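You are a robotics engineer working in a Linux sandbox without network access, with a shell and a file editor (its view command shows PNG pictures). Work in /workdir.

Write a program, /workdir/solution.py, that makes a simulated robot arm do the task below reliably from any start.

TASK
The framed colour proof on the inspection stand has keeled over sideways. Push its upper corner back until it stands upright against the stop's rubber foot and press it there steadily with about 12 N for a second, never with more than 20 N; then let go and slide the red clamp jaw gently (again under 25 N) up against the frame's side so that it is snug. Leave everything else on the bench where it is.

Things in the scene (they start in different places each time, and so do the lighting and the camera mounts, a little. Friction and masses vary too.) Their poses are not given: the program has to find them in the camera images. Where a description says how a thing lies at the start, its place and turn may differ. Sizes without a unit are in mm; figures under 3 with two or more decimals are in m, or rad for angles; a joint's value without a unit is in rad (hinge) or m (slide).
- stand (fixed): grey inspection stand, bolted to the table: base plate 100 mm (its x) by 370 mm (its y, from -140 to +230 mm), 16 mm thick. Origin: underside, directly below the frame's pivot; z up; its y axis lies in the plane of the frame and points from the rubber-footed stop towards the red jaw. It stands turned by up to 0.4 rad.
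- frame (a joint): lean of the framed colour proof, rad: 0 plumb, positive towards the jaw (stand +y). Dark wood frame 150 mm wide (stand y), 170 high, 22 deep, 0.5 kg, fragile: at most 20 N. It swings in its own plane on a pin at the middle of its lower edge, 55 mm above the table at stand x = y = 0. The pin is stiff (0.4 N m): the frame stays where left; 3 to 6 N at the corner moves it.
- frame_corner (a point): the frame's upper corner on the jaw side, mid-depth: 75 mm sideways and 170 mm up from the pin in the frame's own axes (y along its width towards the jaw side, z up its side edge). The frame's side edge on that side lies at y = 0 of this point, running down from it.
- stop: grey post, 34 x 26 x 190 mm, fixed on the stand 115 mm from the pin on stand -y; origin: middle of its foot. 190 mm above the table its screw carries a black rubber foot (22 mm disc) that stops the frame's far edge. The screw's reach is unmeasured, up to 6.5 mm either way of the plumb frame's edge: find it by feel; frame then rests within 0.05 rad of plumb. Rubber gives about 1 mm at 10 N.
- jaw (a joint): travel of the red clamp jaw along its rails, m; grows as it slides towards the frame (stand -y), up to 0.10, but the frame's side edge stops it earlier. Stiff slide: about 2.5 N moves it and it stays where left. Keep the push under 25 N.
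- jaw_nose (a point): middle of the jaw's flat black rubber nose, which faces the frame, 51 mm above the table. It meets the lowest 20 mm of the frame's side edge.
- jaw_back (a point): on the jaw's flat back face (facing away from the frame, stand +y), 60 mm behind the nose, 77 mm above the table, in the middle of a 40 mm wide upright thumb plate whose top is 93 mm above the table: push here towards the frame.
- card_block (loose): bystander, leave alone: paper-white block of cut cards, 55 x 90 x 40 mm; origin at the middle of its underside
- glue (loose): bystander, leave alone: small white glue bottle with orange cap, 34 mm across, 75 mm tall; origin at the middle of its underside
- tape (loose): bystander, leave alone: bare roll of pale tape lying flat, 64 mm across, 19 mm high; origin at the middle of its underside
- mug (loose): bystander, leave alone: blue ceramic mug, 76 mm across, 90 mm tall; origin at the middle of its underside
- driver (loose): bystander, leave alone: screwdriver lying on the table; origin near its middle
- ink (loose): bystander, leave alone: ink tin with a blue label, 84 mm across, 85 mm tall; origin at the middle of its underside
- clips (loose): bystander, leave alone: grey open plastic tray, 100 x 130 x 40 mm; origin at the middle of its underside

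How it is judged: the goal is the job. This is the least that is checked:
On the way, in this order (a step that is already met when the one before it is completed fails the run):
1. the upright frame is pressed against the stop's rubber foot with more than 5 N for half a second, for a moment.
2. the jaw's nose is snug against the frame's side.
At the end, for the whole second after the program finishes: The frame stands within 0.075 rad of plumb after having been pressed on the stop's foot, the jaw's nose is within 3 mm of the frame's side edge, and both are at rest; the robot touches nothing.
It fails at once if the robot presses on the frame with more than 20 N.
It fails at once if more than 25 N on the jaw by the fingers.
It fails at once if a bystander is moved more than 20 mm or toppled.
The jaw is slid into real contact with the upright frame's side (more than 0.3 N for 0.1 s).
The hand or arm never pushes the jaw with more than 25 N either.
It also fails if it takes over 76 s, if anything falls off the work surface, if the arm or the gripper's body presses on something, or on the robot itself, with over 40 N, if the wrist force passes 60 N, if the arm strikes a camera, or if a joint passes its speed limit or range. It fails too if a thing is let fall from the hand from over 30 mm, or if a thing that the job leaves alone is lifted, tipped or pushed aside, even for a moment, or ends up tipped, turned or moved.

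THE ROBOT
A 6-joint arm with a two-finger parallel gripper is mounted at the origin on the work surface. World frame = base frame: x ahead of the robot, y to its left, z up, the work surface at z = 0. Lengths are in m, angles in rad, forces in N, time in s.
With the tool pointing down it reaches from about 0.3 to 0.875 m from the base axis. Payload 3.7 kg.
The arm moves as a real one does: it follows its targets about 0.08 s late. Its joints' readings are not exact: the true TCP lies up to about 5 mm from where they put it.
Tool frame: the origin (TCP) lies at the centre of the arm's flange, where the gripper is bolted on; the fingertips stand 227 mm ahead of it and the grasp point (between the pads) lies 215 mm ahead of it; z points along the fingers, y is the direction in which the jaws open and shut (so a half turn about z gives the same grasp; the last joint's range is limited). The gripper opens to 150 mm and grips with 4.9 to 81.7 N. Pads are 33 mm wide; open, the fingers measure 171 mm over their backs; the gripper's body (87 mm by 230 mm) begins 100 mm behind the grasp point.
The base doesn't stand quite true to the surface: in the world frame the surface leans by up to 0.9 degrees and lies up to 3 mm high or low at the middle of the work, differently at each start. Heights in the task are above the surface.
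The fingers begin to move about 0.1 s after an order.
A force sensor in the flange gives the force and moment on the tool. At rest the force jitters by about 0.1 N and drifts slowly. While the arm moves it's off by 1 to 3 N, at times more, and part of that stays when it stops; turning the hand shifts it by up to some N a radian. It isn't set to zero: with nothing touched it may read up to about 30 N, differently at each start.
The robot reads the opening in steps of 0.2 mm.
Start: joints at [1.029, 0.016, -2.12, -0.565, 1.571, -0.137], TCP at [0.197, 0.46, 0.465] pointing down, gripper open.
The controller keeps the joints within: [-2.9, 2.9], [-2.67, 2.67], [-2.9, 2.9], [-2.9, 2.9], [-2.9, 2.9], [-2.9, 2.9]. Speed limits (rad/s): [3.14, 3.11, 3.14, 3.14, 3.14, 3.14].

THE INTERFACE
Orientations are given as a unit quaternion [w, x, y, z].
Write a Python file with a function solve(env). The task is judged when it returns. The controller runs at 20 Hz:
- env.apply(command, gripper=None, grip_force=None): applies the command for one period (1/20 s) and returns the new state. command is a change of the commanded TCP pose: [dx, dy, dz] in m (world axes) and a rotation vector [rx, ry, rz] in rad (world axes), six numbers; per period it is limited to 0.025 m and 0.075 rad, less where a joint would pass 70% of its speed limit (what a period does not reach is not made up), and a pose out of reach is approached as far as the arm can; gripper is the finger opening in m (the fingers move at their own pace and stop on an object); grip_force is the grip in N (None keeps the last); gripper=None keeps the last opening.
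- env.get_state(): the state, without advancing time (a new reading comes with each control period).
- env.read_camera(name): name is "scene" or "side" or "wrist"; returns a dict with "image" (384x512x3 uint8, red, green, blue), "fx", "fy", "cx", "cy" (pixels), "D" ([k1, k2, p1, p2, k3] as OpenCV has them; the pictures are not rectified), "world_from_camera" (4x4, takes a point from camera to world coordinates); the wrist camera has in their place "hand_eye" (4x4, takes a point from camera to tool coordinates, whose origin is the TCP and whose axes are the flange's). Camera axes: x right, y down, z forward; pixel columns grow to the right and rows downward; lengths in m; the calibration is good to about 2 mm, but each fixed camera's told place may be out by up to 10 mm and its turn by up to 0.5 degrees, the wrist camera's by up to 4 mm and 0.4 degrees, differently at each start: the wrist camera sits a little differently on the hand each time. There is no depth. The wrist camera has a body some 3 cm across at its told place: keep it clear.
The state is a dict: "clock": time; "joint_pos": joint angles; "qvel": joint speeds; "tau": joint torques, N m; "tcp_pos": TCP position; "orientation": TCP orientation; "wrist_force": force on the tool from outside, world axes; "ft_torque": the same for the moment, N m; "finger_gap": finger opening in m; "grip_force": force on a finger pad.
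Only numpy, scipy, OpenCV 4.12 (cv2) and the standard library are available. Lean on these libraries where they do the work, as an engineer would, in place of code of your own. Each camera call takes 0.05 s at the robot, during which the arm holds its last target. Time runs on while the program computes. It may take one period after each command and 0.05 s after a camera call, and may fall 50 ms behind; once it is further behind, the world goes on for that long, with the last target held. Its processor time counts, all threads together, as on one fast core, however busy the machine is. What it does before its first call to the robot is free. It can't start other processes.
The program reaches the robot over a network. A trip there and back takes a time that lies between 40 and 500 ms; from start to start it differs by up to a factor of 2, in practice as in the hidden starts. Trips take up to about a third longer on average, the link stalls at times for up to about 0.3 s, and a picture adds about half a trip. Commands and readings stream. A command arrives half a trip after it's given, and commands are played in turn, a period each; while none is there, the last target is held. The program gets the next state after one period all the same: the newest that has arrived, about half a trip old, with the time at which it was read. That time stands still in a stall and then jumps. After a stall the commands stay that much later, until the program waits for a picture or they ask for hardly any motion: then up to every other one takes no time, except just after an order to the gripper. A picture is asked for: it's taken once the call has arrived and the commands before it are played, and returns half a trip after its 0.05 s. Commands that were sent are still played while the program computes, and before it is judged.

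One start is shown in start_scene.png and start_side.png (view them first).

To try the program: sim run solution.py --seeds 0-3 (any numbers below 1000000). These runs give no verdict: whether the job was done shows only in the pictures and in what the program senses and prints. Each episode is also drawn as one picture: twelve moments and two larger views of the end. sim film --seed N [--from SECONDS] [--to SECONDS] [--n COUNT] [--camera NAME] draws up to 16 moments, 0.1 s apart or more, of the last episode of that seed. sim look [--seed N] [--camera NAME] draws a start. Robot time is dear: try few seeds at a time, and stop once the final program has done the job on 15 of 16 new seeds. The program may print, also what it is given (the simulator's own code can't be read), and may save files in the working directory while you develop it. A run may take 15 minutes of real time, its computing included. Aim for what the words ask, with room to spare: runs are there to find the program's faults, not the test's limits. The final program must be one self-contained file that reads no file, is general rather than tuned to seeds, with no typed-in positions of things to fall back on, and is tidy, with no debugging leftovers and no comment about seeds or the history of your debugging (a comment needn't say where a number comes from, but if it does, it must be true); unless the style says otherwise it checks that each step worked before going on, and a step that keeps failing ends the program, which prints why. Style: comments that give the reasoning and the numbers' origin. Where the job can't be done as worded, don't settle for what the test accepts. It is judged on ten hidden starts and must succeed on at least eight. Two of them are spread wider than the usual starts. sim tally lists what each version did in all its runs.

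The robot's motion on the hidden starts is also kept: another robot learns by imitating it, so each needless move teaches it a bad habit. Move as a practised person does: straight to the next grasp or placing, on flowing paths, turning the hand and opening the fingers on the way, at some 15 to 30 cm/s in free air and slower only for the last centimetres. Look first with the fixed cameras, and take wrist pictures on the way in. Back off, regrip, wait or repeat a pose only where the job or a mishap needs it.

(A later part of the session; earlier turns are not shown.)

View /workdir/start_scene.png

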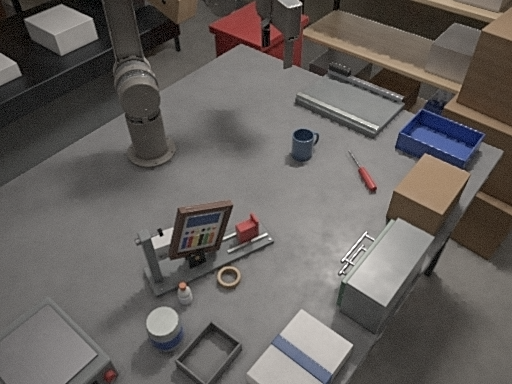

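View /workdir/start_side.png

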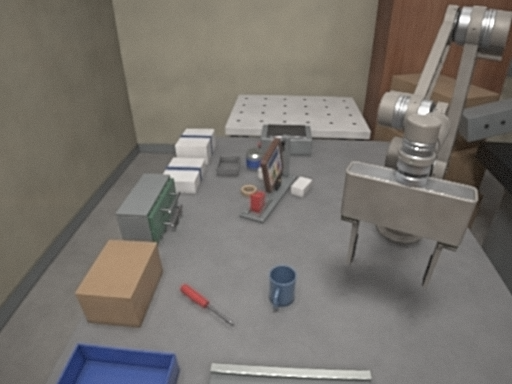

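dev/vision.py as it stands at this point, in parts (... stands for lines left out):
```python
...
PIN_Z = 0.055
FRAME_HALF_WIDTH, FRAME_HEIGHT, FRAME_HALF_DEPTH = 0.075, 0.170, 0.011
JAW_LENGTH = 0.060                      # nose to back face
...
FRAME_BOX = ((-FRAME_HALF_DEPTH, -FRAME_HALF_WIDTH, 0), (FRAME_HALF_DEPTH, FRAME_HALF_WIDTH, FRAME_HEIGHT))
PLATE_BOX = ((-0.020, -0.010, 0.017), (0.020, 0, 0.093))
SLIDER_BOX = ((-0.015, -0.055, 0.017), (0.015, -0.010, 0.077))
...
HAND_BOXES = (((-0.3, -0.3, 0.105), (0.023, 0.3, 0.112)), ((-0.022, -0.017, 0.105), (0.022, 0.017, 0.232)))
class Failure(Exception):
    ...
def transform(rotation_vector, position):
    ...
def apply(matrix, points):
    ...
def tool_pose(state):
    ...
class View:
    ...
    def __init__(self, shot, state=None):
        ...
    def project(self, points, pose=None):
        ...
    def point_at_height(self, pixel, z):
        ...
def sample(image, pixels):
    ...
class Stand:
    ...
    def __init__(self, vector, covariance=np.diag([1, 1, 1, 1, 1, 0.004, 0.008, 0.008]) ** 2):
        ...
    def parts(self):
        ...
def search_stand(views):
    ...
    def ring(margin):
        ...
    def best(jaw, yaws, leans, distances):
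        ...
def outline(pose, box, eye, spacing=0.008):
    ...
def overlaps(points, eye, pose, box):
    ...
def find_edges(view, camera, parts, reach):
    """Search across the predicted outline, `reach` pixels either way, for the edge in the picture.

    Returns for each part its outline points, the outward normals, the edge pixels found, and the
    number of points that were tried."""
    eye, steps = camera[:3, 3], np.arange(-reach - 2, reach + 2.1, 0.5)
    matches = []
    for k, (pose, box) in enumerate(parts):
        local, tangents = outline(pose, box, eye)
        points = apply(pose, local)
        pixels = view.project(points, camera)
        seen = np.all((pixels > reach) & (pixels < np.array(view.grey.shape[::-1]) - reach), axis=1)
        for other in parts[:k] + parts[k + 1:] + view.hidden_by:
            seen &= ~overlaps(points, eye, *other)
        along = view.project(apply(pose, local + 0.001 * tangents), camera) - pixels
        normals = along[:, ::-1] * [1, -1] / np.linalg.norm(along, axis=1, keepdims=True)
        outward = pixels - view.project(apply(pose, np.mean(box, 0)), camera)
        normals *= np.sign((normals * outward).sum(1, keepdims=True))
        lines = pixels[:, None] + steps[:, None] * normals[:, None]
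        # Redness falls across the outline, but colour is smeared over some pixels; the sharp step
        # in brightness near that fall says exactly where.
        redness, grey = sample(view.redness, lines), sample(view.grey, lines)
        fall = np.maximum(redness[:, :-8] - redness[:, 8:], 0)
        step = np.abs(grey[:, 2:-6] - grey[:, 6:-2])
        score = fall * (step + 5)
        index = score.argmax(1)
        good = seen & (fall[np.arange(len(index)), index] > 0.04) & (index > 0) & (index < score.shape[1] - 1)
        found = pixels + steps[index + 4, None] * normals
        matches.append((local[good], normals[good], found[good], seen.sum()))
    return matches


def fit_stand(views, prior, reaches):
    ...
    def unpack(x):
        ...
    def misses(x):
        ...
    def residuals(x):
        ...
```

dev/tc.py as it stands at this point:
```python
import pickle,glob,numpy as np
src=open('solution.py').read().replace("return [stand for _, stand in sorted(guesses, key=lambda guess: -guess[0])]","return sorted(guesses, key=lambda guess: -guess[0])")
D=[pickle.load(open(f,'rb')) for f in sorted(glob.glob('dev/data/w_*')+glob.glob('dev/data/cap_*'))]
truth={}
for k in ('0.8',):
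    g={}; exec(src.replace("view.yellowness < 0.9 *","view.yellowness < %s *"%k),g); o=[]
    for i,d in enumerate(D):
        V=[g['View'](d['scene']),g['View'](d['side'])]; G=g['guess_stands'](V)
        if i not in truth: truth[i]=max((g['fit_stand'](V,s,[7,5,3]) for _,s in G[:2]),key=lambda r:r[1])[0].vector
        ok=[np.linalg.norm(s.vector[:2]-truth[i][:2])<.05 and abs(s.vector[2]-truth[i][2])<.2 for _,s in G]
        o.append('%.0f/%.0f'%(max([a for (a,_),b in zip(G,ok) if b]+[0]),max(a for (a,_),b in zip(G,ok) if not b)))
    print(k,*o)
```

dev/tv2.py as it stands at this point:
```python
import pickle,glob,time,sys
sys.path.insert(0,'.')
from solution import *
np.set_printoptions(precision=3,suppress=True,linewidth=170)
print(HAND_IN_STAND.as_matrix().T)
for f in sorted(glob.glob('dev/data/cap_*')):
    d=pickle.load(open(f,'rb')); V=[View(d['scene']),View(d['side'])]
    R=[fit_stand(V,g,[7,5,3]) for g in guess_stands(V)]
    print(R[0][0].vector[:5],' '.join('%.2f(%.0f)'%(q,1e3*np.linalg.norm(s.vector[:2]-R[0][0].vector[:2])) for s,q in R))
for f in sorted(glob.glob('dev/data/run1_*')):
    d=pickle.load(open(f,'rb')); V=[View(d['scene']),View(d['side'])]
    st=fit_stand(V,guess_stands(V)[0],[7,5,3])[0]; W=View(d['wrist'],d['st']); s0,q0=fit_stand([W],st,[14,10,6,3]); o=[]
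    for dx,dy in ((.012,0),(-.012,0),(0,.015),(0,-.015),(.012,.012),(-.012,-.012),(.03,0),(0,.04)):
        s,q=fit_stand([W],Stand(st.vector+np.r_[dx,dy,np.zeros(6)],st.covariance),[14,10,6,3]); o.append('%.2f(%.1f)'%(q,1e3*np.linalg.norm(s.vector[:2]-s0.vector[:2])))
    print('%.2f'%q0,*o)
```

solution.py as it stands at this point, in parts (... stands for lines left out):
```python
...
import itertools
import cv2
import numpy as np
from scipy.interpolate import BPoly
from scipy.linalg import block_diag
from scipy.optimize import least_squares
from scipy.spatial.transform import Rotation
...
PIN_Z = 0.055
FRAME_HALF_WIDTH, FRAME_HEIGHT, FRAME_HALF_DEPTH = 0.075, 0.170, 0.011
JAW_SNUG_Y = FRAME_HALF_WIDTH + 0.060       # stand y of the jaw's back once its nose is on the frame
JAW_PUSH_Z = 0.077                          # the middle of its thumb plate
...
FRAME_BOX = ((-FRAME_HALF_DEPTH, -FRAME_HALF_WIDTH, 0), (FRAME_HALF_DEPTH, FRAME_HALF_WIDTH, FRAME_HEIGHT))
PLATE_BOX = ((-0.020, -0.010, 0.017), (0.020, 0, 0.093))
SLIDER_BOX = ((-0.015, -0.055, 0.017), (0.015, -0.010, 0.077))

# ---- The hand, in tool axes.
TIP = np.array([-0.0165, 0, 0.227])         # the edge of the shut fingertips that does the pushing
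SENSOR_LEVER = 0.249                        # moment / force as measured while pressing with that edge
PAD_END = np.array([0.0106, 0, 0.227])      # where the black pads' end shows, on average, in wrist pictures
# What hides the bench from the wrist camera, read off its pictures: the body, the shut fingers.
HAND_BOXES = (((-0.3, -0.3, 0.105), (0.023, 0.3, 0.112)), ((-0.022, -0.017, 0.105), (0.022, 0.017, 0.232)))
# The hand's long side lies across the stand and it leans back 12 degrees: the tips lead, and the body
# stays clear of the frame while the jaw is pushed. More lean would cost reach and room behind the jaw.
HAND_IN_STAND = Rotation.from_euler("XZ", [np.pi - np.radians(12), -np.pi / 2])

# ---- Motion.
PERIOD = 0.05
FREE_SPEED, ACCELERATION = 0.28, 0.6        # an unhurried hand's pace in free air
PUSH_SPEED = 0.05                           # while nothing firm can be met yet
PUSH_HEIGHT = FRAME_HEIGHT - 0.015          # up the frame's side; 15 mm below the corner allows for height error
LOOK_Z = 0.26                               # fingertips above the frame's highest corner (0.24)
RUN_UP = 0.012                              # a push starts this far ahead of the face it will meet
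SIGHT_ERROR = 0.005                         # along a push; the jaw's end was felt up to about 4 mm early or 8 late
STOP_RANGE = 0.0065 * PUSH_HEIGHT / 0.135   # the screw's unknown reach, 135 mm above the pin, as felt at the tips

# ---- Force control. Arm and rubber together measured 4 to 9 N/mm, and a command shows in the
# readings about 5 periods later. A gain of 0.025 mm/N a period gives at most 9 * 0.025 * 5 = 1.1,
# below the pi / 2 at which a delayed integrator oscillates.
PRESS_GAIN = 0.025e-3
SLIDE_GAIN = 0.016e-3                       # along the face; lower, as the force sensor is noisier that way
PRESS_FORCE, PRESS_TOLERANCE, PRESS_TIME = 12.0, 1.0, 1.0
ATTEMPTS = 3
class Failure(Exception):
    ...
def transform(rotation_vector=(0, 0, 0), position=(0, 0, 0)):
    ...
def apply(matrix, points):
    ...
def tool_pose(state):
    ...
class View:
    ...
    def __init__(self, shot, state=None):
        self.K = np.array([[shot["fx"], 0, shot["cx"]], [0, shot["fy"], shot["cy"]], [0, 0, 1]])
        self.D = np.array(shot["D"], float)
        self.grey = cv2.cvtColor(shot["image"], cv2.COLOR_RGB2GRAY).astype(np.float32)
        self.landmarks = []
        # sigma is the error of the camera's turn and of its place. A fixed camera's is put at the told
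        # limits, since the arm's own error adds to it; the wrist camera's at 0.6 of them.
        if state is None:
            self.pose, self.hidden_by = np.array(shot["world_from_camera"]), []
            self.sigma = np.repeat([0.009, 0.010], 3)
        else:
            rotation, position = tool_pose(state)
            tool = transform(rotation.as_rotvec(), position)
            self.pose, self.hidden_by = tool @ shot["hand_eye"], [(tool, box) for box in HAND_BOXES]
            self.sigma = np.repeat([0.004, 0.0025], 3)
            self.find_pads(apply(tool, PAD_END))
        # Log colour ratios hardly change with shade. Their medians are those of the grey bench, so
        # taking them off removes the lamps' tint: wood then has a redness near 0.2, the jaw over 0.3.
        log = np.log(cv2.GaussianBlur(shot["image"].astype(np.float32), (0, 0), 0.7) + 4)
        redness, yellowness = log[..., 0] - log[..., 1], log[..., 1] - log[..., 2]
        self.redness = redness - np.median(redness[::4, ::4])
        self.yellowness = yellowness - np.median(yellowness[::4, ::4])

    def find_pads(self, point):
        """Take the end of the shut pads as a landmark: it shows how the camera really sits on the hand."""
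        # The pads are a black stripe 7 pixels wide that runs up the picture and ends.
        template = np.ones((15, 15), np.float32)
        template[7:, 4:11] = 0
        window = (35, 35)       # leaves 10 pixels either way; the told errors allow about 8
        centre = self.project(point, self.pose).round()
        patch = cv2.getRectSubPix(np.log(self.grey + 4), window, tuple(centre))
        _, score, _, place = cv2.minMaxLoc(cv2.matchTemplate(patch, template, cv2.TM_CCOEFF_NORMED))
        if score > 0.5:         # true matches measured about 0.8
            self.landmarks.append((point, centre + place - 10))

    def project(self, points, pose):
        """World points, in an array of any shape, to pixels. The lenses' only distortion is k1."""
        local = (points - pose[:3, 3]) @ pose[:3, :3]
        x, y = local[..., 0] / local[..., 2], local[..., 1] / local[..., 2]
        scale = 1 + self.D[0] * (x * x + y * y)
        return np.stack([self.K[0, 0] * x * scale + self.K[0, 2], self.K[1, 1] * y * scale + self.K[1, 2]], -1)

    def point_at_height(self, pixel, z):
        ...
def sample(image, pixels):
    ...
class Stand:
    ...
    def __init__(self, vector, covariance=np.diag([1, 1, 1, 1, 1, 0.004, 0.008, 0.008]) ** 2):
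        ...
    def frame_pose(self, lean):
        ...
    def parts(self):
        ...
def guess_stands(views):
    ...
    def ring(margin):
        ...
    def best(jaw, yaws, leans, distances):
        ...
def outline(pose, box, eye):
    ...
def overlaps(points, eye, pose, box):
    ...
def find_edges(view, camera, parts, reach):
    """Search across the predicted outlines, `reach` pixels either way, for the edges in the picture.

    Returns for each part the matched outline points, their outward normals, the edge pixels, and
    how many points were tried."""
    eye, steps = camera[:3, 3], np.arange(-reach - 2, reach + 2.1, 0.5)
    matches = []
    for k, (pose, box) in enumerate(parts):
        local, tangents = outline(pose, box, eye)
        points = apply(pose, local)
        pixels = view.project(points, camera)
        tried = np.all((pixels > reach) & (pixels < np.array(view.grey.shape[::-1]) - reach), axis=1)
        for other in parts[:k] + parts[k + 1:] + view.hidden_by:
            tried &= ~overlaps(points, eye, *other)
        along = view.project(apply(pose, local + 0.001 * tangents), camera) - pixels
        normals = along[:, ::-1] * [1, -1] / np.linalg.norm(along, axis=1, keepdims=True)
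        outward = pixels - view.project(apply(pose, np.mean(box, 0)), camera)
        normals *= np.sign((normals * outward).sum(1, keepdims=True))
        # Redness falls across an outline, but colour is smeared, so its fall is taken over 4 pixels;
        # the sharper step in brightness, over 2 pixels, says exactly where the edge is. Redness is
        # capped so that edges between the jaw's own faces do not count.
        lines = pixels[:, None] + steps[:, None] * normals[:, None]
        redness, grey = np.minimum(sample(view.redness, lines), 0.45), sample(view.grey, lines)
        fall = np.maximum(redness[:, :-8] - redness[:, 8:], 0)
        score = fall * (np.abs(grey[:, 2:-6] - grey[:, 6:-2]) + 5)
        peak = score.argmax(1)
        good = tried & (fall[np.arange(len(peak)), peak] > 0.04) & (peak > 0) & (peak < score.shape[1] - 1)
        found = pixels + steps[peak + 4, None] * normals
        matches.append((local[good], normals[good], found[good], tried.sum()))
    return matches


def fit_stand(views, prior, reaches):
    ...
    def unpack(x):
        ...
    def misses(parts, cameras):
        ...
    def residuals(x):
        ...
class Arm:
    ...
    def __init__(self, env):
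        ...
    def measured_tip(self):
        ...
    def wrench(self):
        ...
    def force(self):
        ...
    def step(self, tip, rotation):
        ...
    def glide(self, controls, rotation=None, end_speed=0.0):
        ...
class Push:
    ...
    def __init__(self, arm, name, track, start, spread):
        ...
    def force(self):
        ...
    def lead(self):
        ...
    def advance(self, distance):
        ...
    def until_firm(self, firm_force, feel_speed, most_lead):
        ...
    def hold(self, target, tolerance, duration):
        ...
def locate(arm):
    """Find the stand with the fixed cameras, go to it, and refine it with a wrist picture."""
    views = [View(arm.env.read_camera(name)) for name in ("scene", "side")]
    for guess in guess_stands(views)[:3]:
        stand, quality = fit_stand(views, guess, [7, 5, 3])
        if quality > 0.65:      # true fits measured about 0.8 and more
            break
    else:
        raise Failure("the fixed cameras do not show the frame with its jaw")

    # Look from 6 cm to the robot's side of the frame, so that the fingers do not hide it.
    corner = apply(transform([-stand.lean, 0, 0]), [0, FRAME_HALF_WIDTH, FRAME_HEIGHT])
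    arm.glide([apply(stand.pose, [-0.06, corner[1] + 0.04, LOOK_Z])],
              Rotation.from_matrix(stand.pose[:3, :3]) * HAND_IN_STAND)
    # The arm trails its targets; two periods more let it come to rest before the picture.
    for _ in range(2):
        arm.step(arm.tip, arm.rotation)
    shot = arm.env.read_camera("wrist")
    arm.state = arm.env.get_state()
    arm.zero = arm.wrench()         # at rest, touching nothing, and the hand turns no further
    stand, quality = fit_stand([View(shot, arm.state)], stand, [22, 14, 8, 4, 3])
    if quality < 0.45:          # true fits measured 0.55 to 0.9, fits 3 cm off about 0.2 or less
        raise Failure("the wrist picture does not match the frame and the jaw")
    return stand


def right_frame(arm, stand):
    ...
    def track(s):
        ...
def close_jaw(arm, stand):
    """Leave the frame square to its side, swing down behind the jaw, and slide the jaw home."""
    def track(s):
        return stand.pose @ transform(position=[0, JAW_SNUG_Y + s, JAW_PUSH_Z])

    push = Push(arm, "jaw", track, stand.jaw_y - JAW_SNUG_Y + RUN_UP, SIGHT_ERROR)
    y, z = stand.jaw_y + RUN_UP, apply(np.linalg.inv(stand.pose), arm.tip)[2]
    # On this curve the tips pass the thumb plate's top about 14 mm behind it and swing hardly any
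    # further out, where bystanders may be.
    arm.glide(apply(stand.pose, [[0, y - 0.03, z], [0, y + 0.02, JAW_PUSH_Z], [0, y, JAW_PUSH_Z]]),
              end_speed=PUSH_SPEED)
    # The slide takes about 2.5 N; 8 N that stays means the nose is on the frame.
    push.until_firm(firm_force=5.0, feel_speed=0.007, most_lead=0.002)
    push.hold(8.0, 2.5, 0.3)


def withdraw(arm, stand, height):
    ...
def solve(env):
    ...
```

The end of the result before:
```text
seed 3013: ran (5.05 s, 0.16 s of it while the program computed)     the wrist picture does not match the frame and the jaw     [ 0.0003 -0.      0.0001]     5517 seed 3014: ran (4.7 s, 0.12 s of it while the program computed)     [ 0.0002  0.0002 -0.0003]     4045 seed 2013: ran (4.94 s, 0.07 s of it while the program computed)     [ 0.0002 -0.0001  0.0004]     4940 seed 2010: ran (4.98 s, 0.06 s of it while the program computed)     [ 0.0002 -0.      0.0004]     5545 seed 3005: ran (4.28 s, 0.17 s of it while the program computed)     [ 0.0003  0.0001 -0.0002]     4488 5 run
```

```bash
cd /workdir; mv dev/data/w_5517.pkl dev/data/w_3013.pkl; sim run dev/lo2.py --seeds 110 | grep -v -e peaks -e printed -e drawn | tr '\n' ' '; cat > dev/tw2.py <<'E'
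import pickle,sys
sys.path.insert(0,'.')
import solution as S
from solution import *
np.set_printoptions(precision=4,suppress=True,linewidth=170)
fe=S.find_edges; last={}
def f2(v,c,p,r): last[id(v)]=(c,fe(v,c,p,r)); return last[id(v)][1]
S.find_edges=f2
def draw(W,img,s,box,Z):
    x0,y0,w,h=box; c,m=last[id(W)]
    im=cv2.resize(img[y0:y0+h,x0:x0+w,::-1],(600,600),interpolation=cv2.INTER_CUBIC); Z=600/w
    f=lambda u:tuple(np.rint((u-[x0,y0]+.5)*Z-.5).astype(int))
    for (pose,b),mm in zip(s.parts(),m):
        for u in W.project(apply(pose,outline(pose,b,c[:3,3])[0]),c): cv2.circle(im,f(u),1,(0,255,0),-1)
        for u in mm[2]: cv2.circle(im,f(u),1,(255,255,0),-1)
    for _,p in W.landmarks: cv2.circle(im,f(p),3,(0,255,255),-1)
    return im
R=[]
for k in (3013,4045,4940):
    d=pickle.load(open('dev/data/w_%d.pkl'%k,'rb')); V=[View(d['scene']),View(d['side'])]
    st,q0=fit_stand(V,guess_stands(V)[0],[7,5,3]); row=[]
    for v,n in zip(V,('scene','side')):
        c=v.project(apply(st.pose,[0,.06,.11]),v.pose).astype(int); row.append(draw(v,d[n]['image'],st,(c[0]-60,c[1]-60,120,120),5))
    W=View(d['wrist'],d['st']); s,q=fit_stand([W],st,[22,14,8,4,3]); print(k,st.vector,q0,'\n    ',s.vector,q,np.sqrt(np.diag(s.covariance)))
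    R.append(np.hstack(row+[draw(W,d['wrist']['image'],s,(170,100,210,210),3)]))
cv2.imwrite('dev/m.png',np.vstack(R))
E
OMP_NUM_THREADS=1 python3 dev/tw2.py
```

View /workdir/dev/m.png

```text
seed 110: ran (4.73 s, 0.06 s of it while the program computed)     [ 0.0002  0.     -0.0001]     5498 1 run 3013 [ 0.5544 -0.1758 -0.2355  0.3599  0.2001 -0.0001 -0.0032  0.0033] 0.9210526315789473 
     [ 0.552  -0.1728 -0.2322  0.3589  0.1995  0.0005 -0.0022  0.0091] 0.3 [0.0018 0.0035 0.0082 0.0194 0.0028 0.0034 0.0072 0.006 ]
4045 [ 0.5448 -0.037   0.4061  0.2438  0.1806 -0.0008 -0.0021  0.0015] 0.8088235294117647 
     [ 0.5342 -0.0462  0.4131  0.2596  0.1799  0.0006 -0.0024  0.0044] 0.7560975609756098 [0.0027 0.0028 0.0098 0.0243 0.0026 0.0035 0.0074 0.0064]
4940 [ 0.6332 -0.1351  0.3616  0.3826  0.1912  0.     -0.0013  0.0016] 0.7794117647058824 
     [ 0.6233 -0.131   0.3631  0.3739  0.1893  0.0003 -0.0025  0.0066] 0.868421052631579 [0.0022 0.0027 0.0082 0.0178 0.0022 0.0034 0.0072 0.0059]
```

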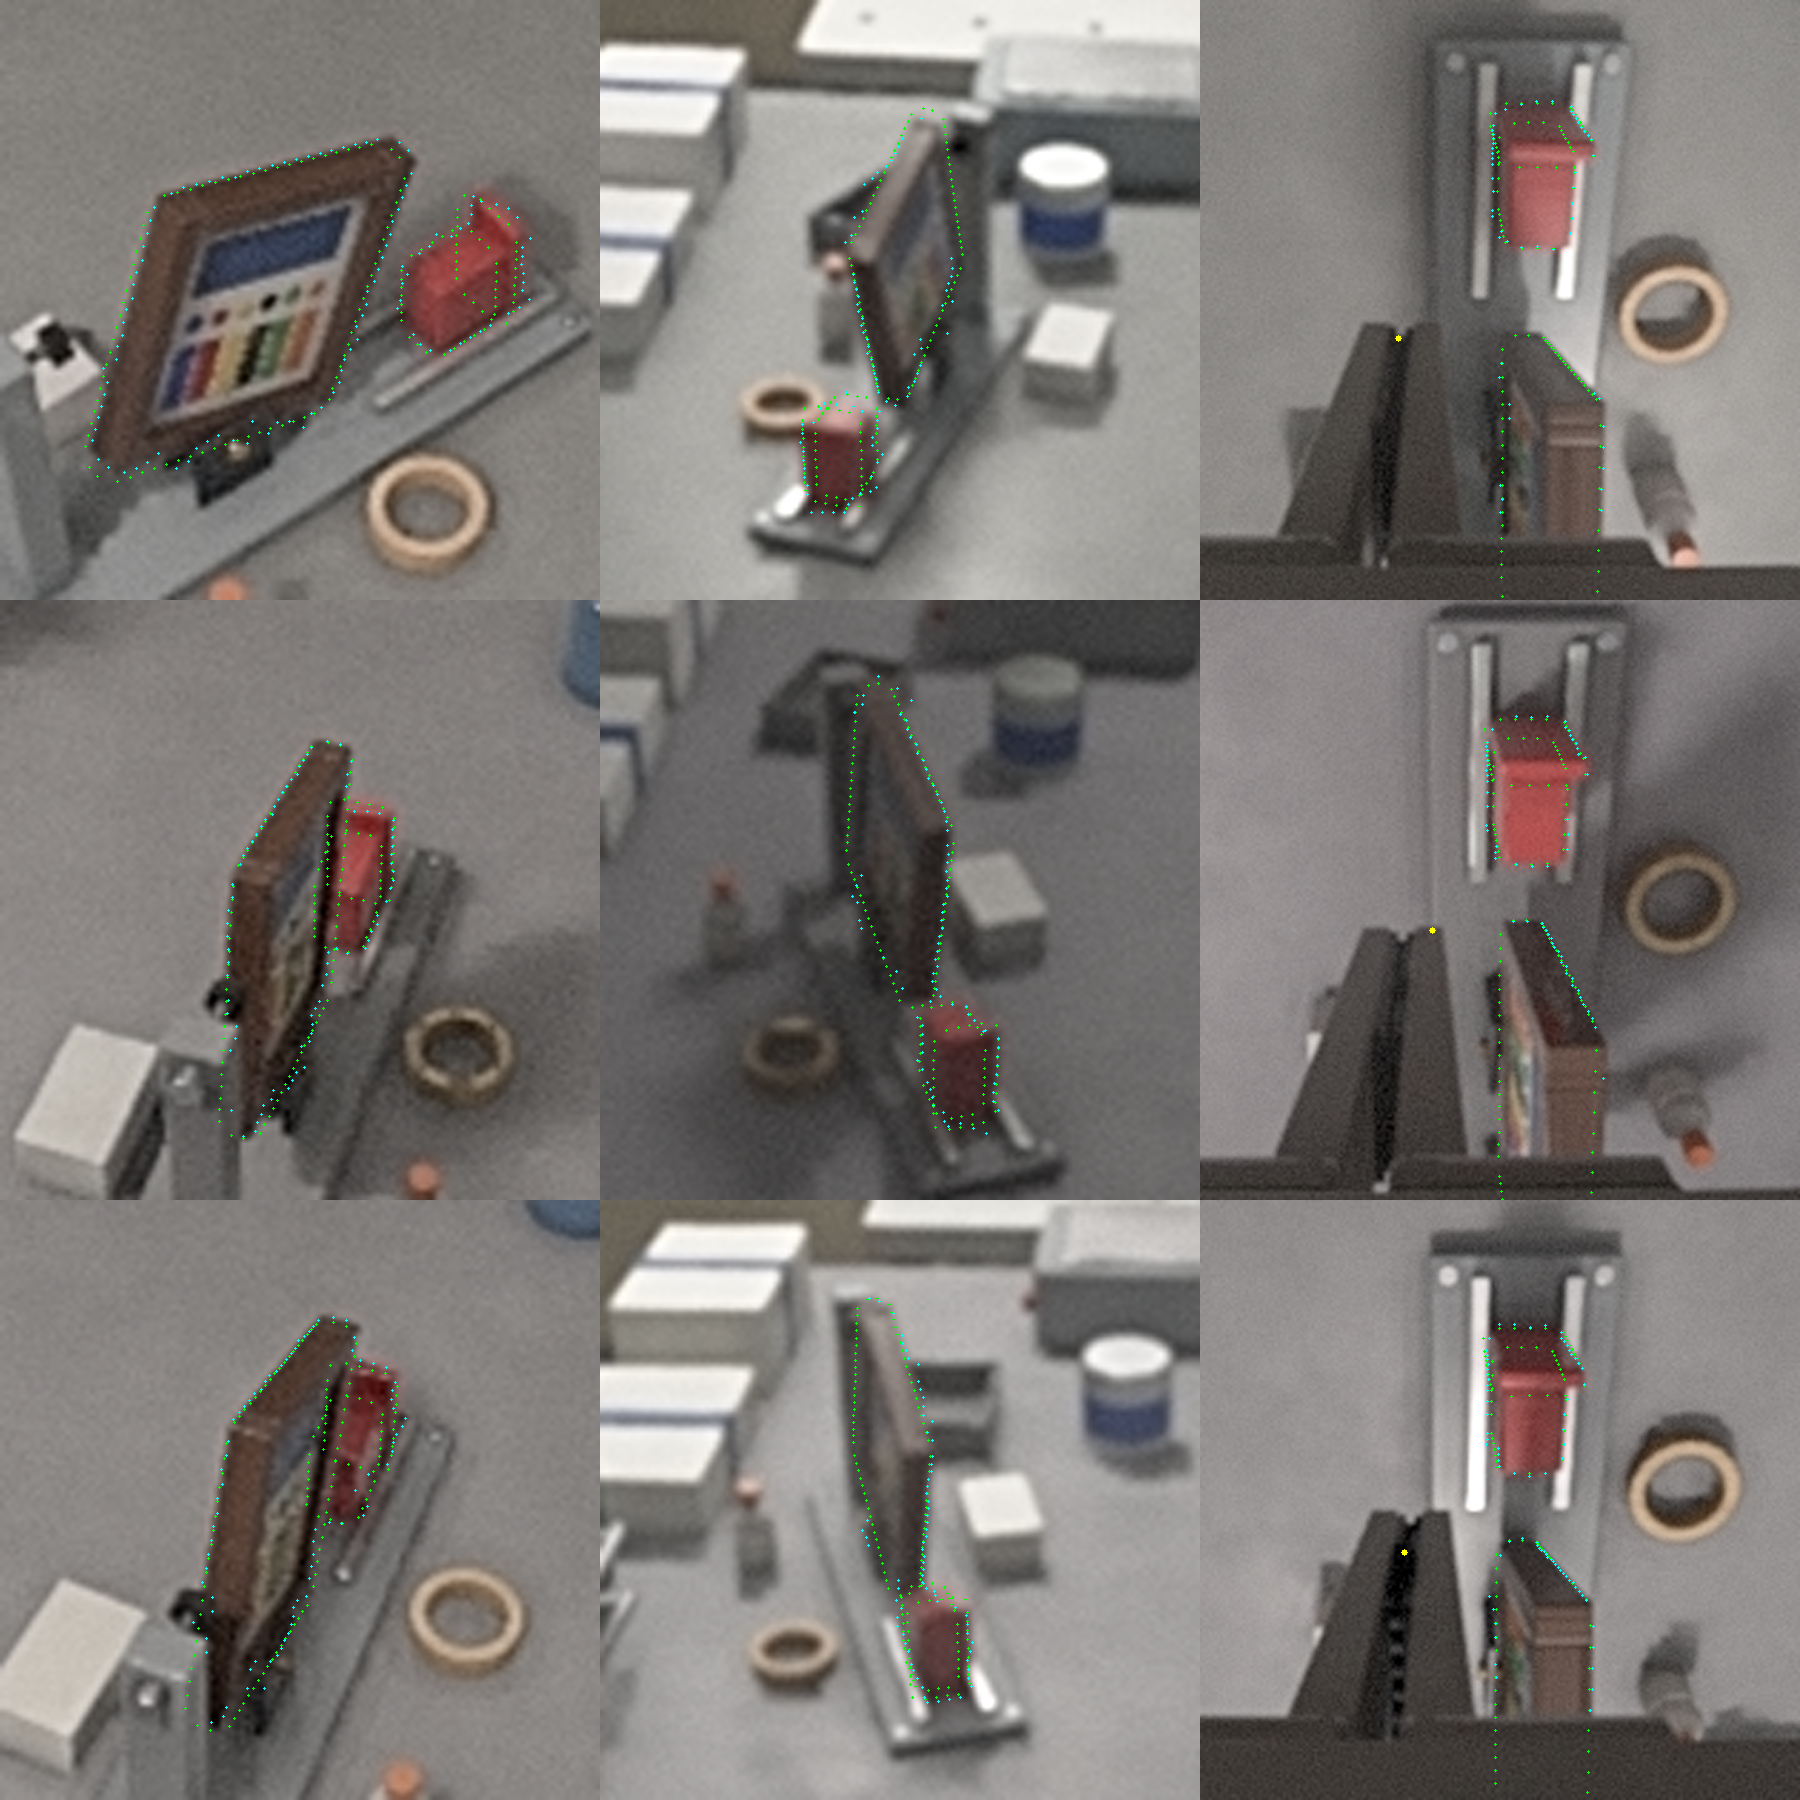

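```bash
cd /workdir; python3 - <<'E'
s=open('solution.py').read()
def rep(a,b):
    global s
    assert s.count(a)==1,a
    s=s.replace(a,b)
a=s.index("    def find_pads"); b=s.index("    def project")
s=s[:a]+'''    def find_fingertips(self, point):
        """Take the shut fingertips as a landmark: they show how the camera really sits on the hand."""
        # As read off the pictures: the tips are 25 pixels wide, with the black pads, 7 wide, between
        # them and the bench above. Their shades vary, so each region may have any one brightness;
        # the best place is where the three explain the largest share of the variance.
        regions = np.zeros((3, 25, 23), np.float32)
        bench, fingers, pads = regions
        bench[6:12], fingers[13:, :7], fingers[13:, -7:], pads[16:, 8:15] = 1, 1, 1, 1
        reach = 10              # pixels; the told errors allow about 8
        centre = self.project(point, self.pose).round()
        patch = cv2.getRectSubPix(np.log(self.grey + 4), (23 + 2 * reach, 25 + 2 * reach), tuple(centre))
        counts = regions.sum((1, 2))[:, None, None]
        means = np.array([cv2.matchTemplate(patch, region, cv2.TM_CCORR) for region in regions]) / counts
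        between = (counts * (means - (counts * means).sum(0) / counts.sum()) ** 2).sum(0)
        within = cv2.matchTemplate(patch ** 2, regions.sum(0), cv2.TM_CCORR) - (counts * means ** 2).sum(0)
        _, share, _, place = cv2.minMaxLoc(between / (between + within) * (means[2] < means[1]))
        self.score = share
        if share > 0.7:
            self.landmarks.append((point, centre + place - reach))

'''+s[b:]
rep("self.find_pads(apply(tool, PAD_END))","self.find_fingertips(apply(tool, TIP_MARK))")
rep("PAD_END = np.array([0.0106, 0, 0.227])      # where the black pads' end shows, on average, in wrist pictures","TIP_MARK = np.array([0.0135, 0, 0.227])     # where the fingertips' end shows, on average, in wrist pictures")
rep('''        score = fall * (np.abs(grey[:, 2:-6] - grey[:, 6:-2]) + 5)
''','''        step = np.abs(grey[:, 2:-6] - grey[:, 6:-2])
        # Wood in shade can look grey. Once the search is narrow, a clear step will do by itself.
        if reach <= 4:
            fall = np.maximum(fall, 0.05 * (step > 15))
        score = fall * (step + 5)
''')
open('solution.py','w').write(s)
E
cat > dev/tl.py <<'E'
import pickle,sys,glob
sys.path.insert(0,'.')
from solution import *
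np.set_printoptions(precision=1,suppress=True,linewidth=170)
T=[];O=[]
for f in sorted(glob.glob('dev/data/w_*'))+sorted(glob.glob('dev/data/run1_*')):
    d=pickle.load(open(f,'rb')); W=View(d['wrist'],d['st']); V=[View(d['scene']),View(d['side'])]
    R=[fit_stand(V,g,[7,5,3]) for g in guess_stands(V)[:3]]; st=R[0][0]
    s0,q0=fit_stand([W],st,[22,14,8,4,3]); o=[]
    for dx,dy in ((.018,.018),(-.018,-.018),(.04,0),(-.04,0),(0,.05),(0,-.05)):
        v=st.vector.copy(); v[:2]=s0.vector[:2]+s0.pose[:2,:2]@[dx,dy]
        s,q=fit_stand([W],Stand(v,st.covariance),[22,14,8,4,3]); o.append('%.2f(%2.0f)'%(q,1e3*np.linalg.norm(s.vector[:2]-s0.vector[:2])))
    p=W.landmarks[0][1] if W.landmarks else np.array([242,216.]); off=p-W.project(apply(W.hidden_by[0][0],TIP_MARK),W.pose); O.append(off)
    print(f[-10:-4],'%.2f'%W.score,off,'q %.2f'%q0,*o,'|',*['%.2f'%q for _,q in R],'y %.4f'%s0.vector[1])
    im=cv2.resize(d['wrist']['image'][190:250,212:272,::-1],None,fx=5,fy=5,interpolation=cv2.INTER_CUBIC)
    cv2.circle(im,tuple(np.rint((p-[212,190]+.5)*5).astype(int)),3,(0,255,255),-1); T.append(im)
print(np.mean(O[:-4],0))
cv2.imwrite('dev/m.png',np.vstack([np.hstack(T[i:i+6]) for i in (0,6,12)]))
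E
OMP_NUM_THREADS=1 OPENBLAS_NUM_THREADS=1 python3 dev/tl.py; OMP_NUM_THREADS=1 python3 dev/tw.py 2>&1 | cut -c1-60
```

```text
w_3013 0.87 [-3.4 -2.3] q 0.80 0.80( 1) 0.80( 0) 0.81( 1) 0.29(34) 0.21(65) 0.36(25) | 0.92 0.92 0.28 y -0.1750
w_4045 0.91 [-2.4 -1.3] q 0.70 0.76( 1) 0.68( 3) 0.20( 9) 0.32(30) 0.40(58) 0.38(46) | 0.81 0.81 0.52 y -0.0394
w_4251 0.83 [ 1.6 -0.3] q 0.80 0.78( 0) 0.78( 0) 0.79( 1) 0.33(30) 0.83( 2) 0.15(45) | 0.93 0.93 0.43 y -0.1434
w_4304 0.85 [-5.4 -0.3] q 0.69 0.60( 0) 0.55( 1) 0.05(29) 0.17(24) 0.37(64) 0.41(33) | 0.95 0.96 0.50 y -0.0132
w_4385 0.92 [-2.4 -3.3] q 0.87 0.84( 1) 0.86( 1) 0.87( 2) 0.88( 2) 0.77( 4) 0.49( 7) | 0.80 0.81 0.26 y -0.0653
w_4488 0.68 [-0.4 -0.3] q 0.89 0.85( 2) 0.93( 2) 0.15(18) 0.90( 4) 0.37(56) 0.26(51) | 0.88 0.87 0.51 y 0.0603
w_4645 0.74 [ 0.6 -1.3] q 0.67 0.72( 1) 0.74( 1) 0.18(23) 0.32(32) 0.32(50) 0.32(49) | 0.99 0.97 0.39 y -0.0024
w_4940 0.75 [-0.4 -7.3] q 0.90 0.91( 1) 0.77( 2) 0.36(32) 0.40(28) 0.34(58) 0.83( 2) | 0.81 0.81 0.43 y -0.1396
w_5431 0.84 [-0.4 -0.2] q 0.82 0.75( 1) 0.72( 1) 0.33(39) 0.38(34) 0.24(69) 0.14(47) | 0.97 0.97 0.44 y 0.0083
w_5498 0.89 [-0.4  0.7] q 0.76 0.81( 1) 0.76( 1) 0.67( 1) 0.76( 1) 0.81( 3) 0.54(46) | 0.95 0.96 0.35 y 0.0201
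w_5545 0.91 [-1.4 -1.2] q 0.78 0.80( 1) 0.72( 1) 0.78( 1) 0.04(36) 0.24(62) 0.40(44) | 0.87 0.92 0.40 y -0.1737
w_5870 0.76 [-0.4  0.7] q 0.68 0.65( 1) 0.65( 0) 0.56( 6) 0.27(43) 0.31(58) 0.25(25) | 0.93 0.93 0.27 y -0.0154
w_6232 0.78 [1.6 3.7] q 0.75 0.65( 0) 0.72( 1) 0.62( 1) 0.29(32) 0.37(62) 0.65( 3) | 0.97 0.95 0.12 y -0.0176
w_6720 0.77 [-1.4  0.7] q 0.78 0.80( 0) 0.78( 1) 0.18(35) 0.00(44) 0.35(43) 0.82( 3) | 0.88 0.91 0.43 y -0.1450
1_3992 0.78 [ 1.6 -0.3] q 0.83 0.82( 1) 0.83( 1) 0.65( 7) 0.36(32) 0.80( 3) 0.19(73) | 0.93 0.93 0.43 y -0.1474
1_4989 0.70 [ 1.6 -1.3] q 0.79 0.79( 1) 0.78( 1) 0.76( 1) 0.32(32) 0.36(56) 0.52(40) | 0.99 0.97 0.39 y -0.0032
1_5541 0.86 [-5.4 -0.3] q 0.68 0.75( 1) 0.75( 1) 0.26(24) 0.47( 7) 0.21(73) 0.18( 6) | 0.95 0.96 0.50 y -0.0149
1_5571 0.78 [0.6 0.7] q 0.77 0.77( 1) 0.72( 1) 0.18(36) 0.23(31) 0.27(63) 0.54( 8) | 0.93 0.93 0.27 y -0.0170
[-1.  -0.8]
0 q 0.93 0.68 err fixed 1.1 wrist 1.0 z 1.6 lean 0.374 0.76 
1 q 0.96 0.71 err fixed -0.2 wrist -3.4 z 0.9 lean 0.247 0.8
6 q 0.99 0.67 err fixed -12.2 wrist -0.8 z 1.6 lean 0.417 0.
11 q 0.93 0.80 err fixed 3.7 wrist -0.6 z -0.3 lean 0.206 0.
139 q 0.91 0.80 err fixed -5.7 wrist -1.1 z 1.0 lean 0.410 0
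124 q 0.97 0.71 err fixed -21.2 wrist -4.8 z 0.4 lean 0.330 
Traceback (most recent call last):
  File "/workdir/dev/tw.py", line 13, in <module>
    d=pickle.load(open('dev/data/w_%d.pkl'%k,'rb')); V=[View
                  ~~~~^^^^^^^^^^^^^^^^^^^^^^^^^^^^
FileNotFoundError: [Errno 2] No such file or directory: 'dev
```

View /workdir/dev/m.png

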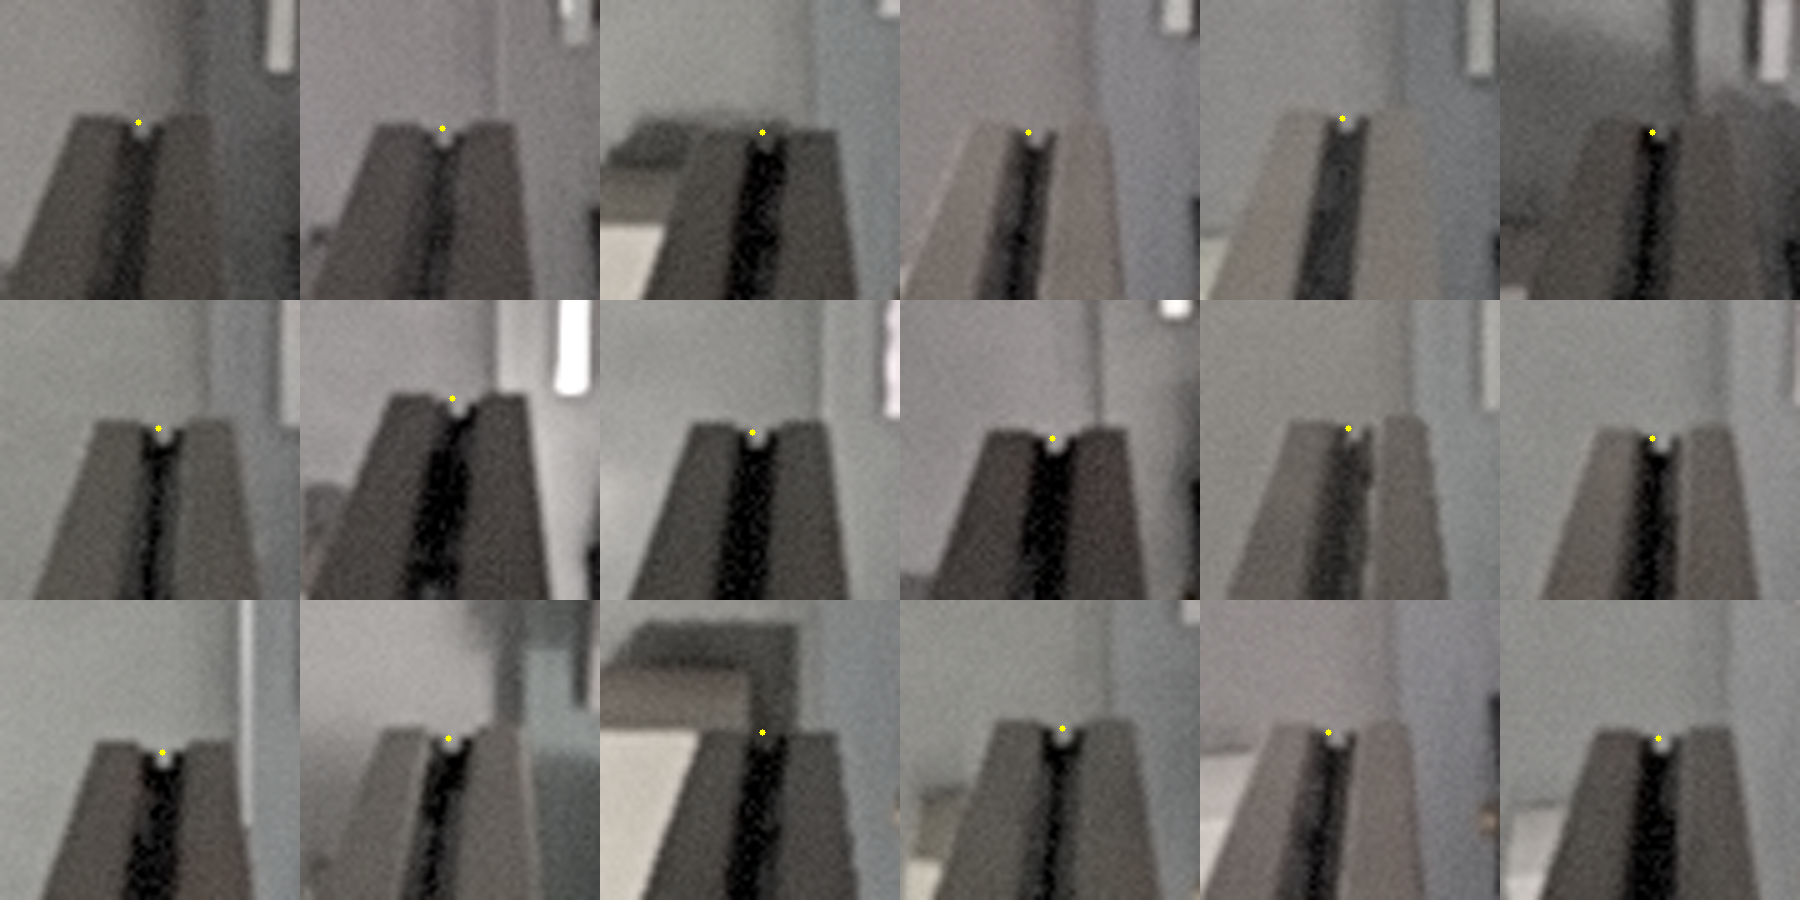

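```bash
cd /workdir; python3 - <<'E'
s=open('solution.py').read()
def rep(a,b):
    global s
    assert s.count(a)==1,a
    s=s.replace(a,b)
rep("        self.score = share\n        if share > 0.7:\n","        if share > 0.6:         # true matches measured about 0.7 to 0.9\n")
rep("reach = 10              # pixels; the told errors allow about 8","reach = 12              # pixels; the told errors allow about 8")
rep("TIP_MARK = np.array([0.0135, 0, 0.227])     # where the fingertips' end shows, on average, in wrist pictures","TIP_MARK = (0.0135, -0.0005, 0.227)         # where the fingertips' end shows, on average, in wrist pictures")
rep("if quality < 0.45:          # true fits measured 0.55 to 0.9, fits 3 cm off about 0.2 or less","if quality < 0.5:           # true fits measured 0.55 to 0.9, wrong ones mostly under 0.4")
rep("push.hold(8.0, 2.5, 0.3)","push.hold(target=8.0, tolerance=2.0, duration=0.3)")
rep("# along a push; the jaw's end was felt up to about 4 mm early or 8 late","# allowance along a push for the error of the visual estimate")
open('solution.py','w').write(s)
E
awk 'length>120' solution.py; sim run solution.py --seeds 3013,3014,2013 | grep -v -e printed -e drawn
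```

```text
seed 3013: ran (17.02 s)
  peaks (forces smoothed over 0.04 s; joint_speed as a share of its limit): {'wrist_N': 12.11, 'joint_speed': 0.21}
    frame: held with 11.9 N, -1.9 mm from its nominal place
    jaw: held with 7.7 N, +1.1 mm from its nominal place
    The frame is upright and the jaw is snug.
seed 3014: ran (17.0 s, 0.06 s of it while the program computed)
  peaks (forces smoothed over 0.04 s; joint_speed as a share of its limit): {'wrist_N': 13.49, 'joint_speed': 0.36}
    frame: held with 12.0 N, +3.3 mm from its nominal place
    jaw: held with 7.8 N, -1.3 mm from its nominal place
    The frame is upright and the jaw is snug.
seed 2013: ran (18.39 s, 0.05 s of it while the program computed)
  peaks (forces smoothed over 0.04 s; joint_speed as a share of its limit): {'wrist_N': 12.45, 'joint_speed': 0.32}
    frame: held with 11.9 N, +0.2 mm from its nominal place
    jaw: held with 6.8 N, -0.2 mm from its nominal place
    The frame is upright and the jaw is snug.
3 run
```

```bash
cd /workdir; for r in 4000-4007 4008-4015; do sim run solution.py --seeds $r | grep -v -e printed -e drawn | sed 's/  peaks (.*limit)://; s/ from its nominal place//' | tr -s ' ' | tr '\n' ' ' | sed 's/seed /\nseed /g'; done; echo; python3 - <<'E'
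import cv2,glob,numpy as np
T=[]
for s in range(4000,4016):
    im=cv2.imread(glob.glob('/workdir/pics/film_*_%d.png'%s)[0])
    a=im[60:200,70:230]; b=im[450+60:450+200,900+70:900+230]
    t=cv2.resize(np.hstack([a,b]),None,fx=1.55,fy=1.55,interpolation=cv2.INTER_CUBIC); cv2.putText(t,str(s),(3,15),0,.5,(0,255,255)); T.append(t)
cv2.imwrite('/workdir/dev/m.png',np.vstack([np.hstack(T[i:i+4]) for i in range(0,16,4)]))
E
sim tally | tail -2
```

View /workdir/dev/m.png

```text

seed 4000: ran (17.42 s, 0.05 s of it while the program computed)  {'wrist_N': 12.3, 'joint_speed': 0.34}  frame: held with 11.9 N, -4.5 mm  jaw: held with 8.5 N, -2.6 mm  The frame is upright and the jaw is snug. 
seed 4001: ran (17.33 s, 0.05 s of it while the program computed)  {'wrist_N': 11.78, 'joint_speed': 0.18}  frame: held with 11.7 N, -1.3 mm  jaw: held with 8.5 N, -1.4 mm  The frame is upright and the jaw is snug. 
seed 4002: ran (16.93 s, 0.06 s of it while the program computed)  {'wrist_N': 11.82, 'joint_speed': 0.2}  frame: held with 11.6 N, -2.4 mm  jaw: held with 7.4 N, +2.4 mm  The frame is upright and the jaw is snug. 
seed 4003: ran (18.58 s, 0.05 s of it while the program computed)  {'wrist_N': 11.53, 'joint_speed': 0.24}  frame: held with 11.9 N, -2.5 mm  jaw: held with 7.5 N, -3.8 mm  The frame is upright and the jaw is snug. 
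seed 4004: ran (16.61 s, 0.06 s of it while the program computed)  {'wrist_N': 12.36, 'joint_speed': 0.2}  frame: held with 11.8 N, -1.6 mm  jaw: held with 7.9 N, -0.6 mm  The frame is upright and the jaw is snug. 
seed 4005: ran (17.87 s, 0.05 s of it while the program computed)  {'wrist_N': 12.29, 'joint_speed': 0.32}  frame: held with 12.0 N, -1.3 mm  jaw: held with 6.1 N, -2.6 mm  The frame is upright and the jaw is snug. 
seed 4006: ran (18.17 s, 0.05 s of it while the program computed)  {'wrist_N': 11.89, 'joint_speed': 0.21}  frame: held with 11.8 N, -4.7 mm  jaw: held with 7.7 N, -2.0 mm  The frame is upright and the jaw is snug. 
seed 4007: ran (16.37 s, 0.05 s of it while the program computed)  {'wrist_N': 11.97, 'joint_speed': 0.19}  frame: held with 11.7 N, -3.0 mm  jaw: held with 8.4 N, +1.0 mm  The frame is upright and the jaw is snug. 8 run 
seed 4008: ran (16.26 s, 0.05 s of it while the program computed)  {'wrist_N': 11.82, 'joint_speed': 0.3}  frame: held with 11.5 N, -5.3 mm  jaw: held with 8.6 N, -0.8 mm  The frame is upright and the jaw is snug. 
seed 4009: ran (17.87 s, 0.07 s of it while the program computed)  {'wrist_N': 11.68, 'joint_speed': 0.26}  frame: held with 11.5 N, -1.3 mm  jaw: held with 8.9 N, -3.1 mm  The frame is upright and the jaw is snug. 
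seed 4010: ran (15.95 s)  {'wrist_N': 12.1, 'joint_speed': 0.31}  frame: held with 12.0 N, +2.4 mm  jaw: held with 7.5 N, -1.3 mm  The frame is upright and the jaw is snug. 
seed 4011: ran (19.61 s, 0.05 s of it while the program computed)  {'wrist_N': 11.82, 'joint_speed': 0.27}  frame: held with 11.7 N, -9.6 mm  jaw: held with 8.2 N, -5.9 mm  The frame is upright and the jaw is snug. 
seed 4012: ran (15.84 s, 0.05 s of it while the program computed)  {'wrist_N': 11.42, 'joint_speed': 0.19}  frame: held with 11.6 N, +5.1 mm  jaw: held with 8.3 N, +1.4 mm  The frame is upright and the jaw is snug. 
seed 4013: ran (17.85 s, 0.05 s of it while the program computed)  {'wrist_N': 12.11, 'joint_speed': 0.34}  frame: held with 12.0 N, -6.6 mm  jaw: held with 7.8 N, -0.3 mm  The frame is upright and the jaw is snug. 
seed 4014: ran (16.72 s, 0.05 s of it while the program computed)  {'wrist_N': 12.2, 'joint_speed': 0.28}  frame: held with 11.7 N, -2.8 mm  jaw: held with 9.3 N, -0.4 mm  The frame is upright and the jaw is snug. 
seed 4015: ran (18.15 s, 0.05 s of it while the program computed)  {'wrist_N': 12.45, 'joint_speed': 0.34}  frame: held with 11.8 N, -7.3 mm  jaw: held with 8.8 N, -3.2 mm  The frame is upright and the jaw is snug. 8 run 
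version 14, dev/lo2.py: 6 runs, on seeds 110,2010,2013,3005,3013-3014; peak wrist force 3 N, highest fall 0 mm, largest shift of a thing to be left alone 0 mm
version 15, solution.py as it stands: 19 runs, on seeds 2013,3013-3014,4000-4015; peak wrist force 14 N, highest fall 0 mm, largest shift of a thing to be left alone 0 mm
```

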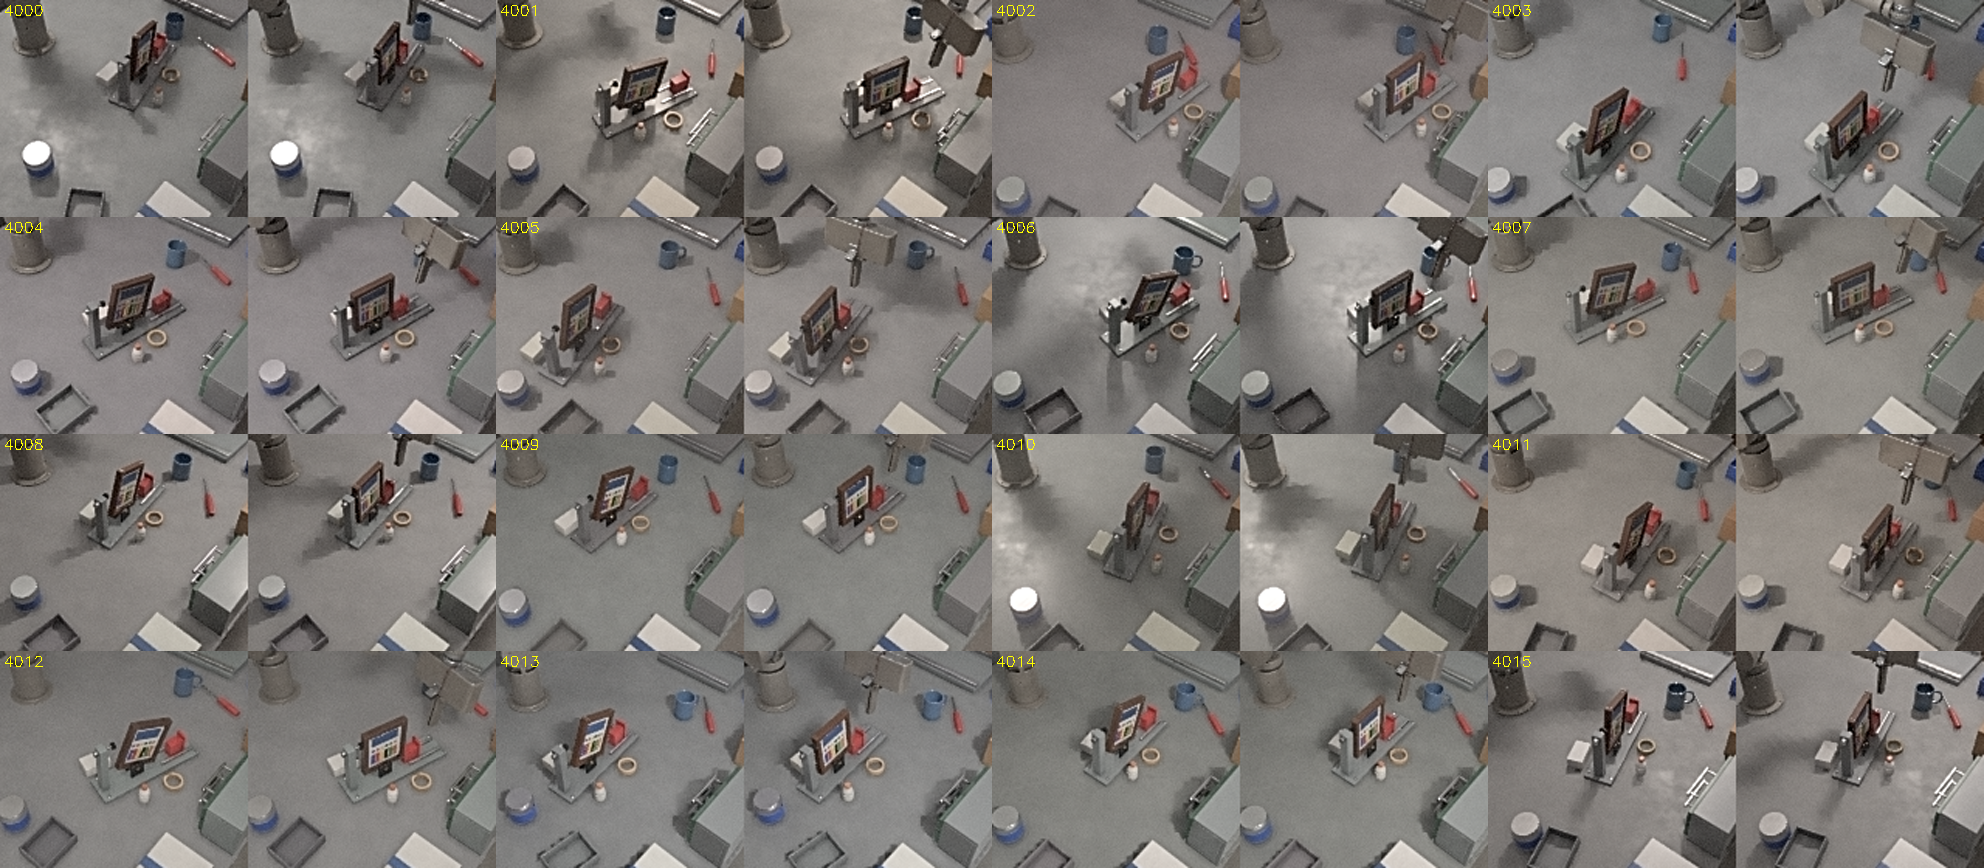

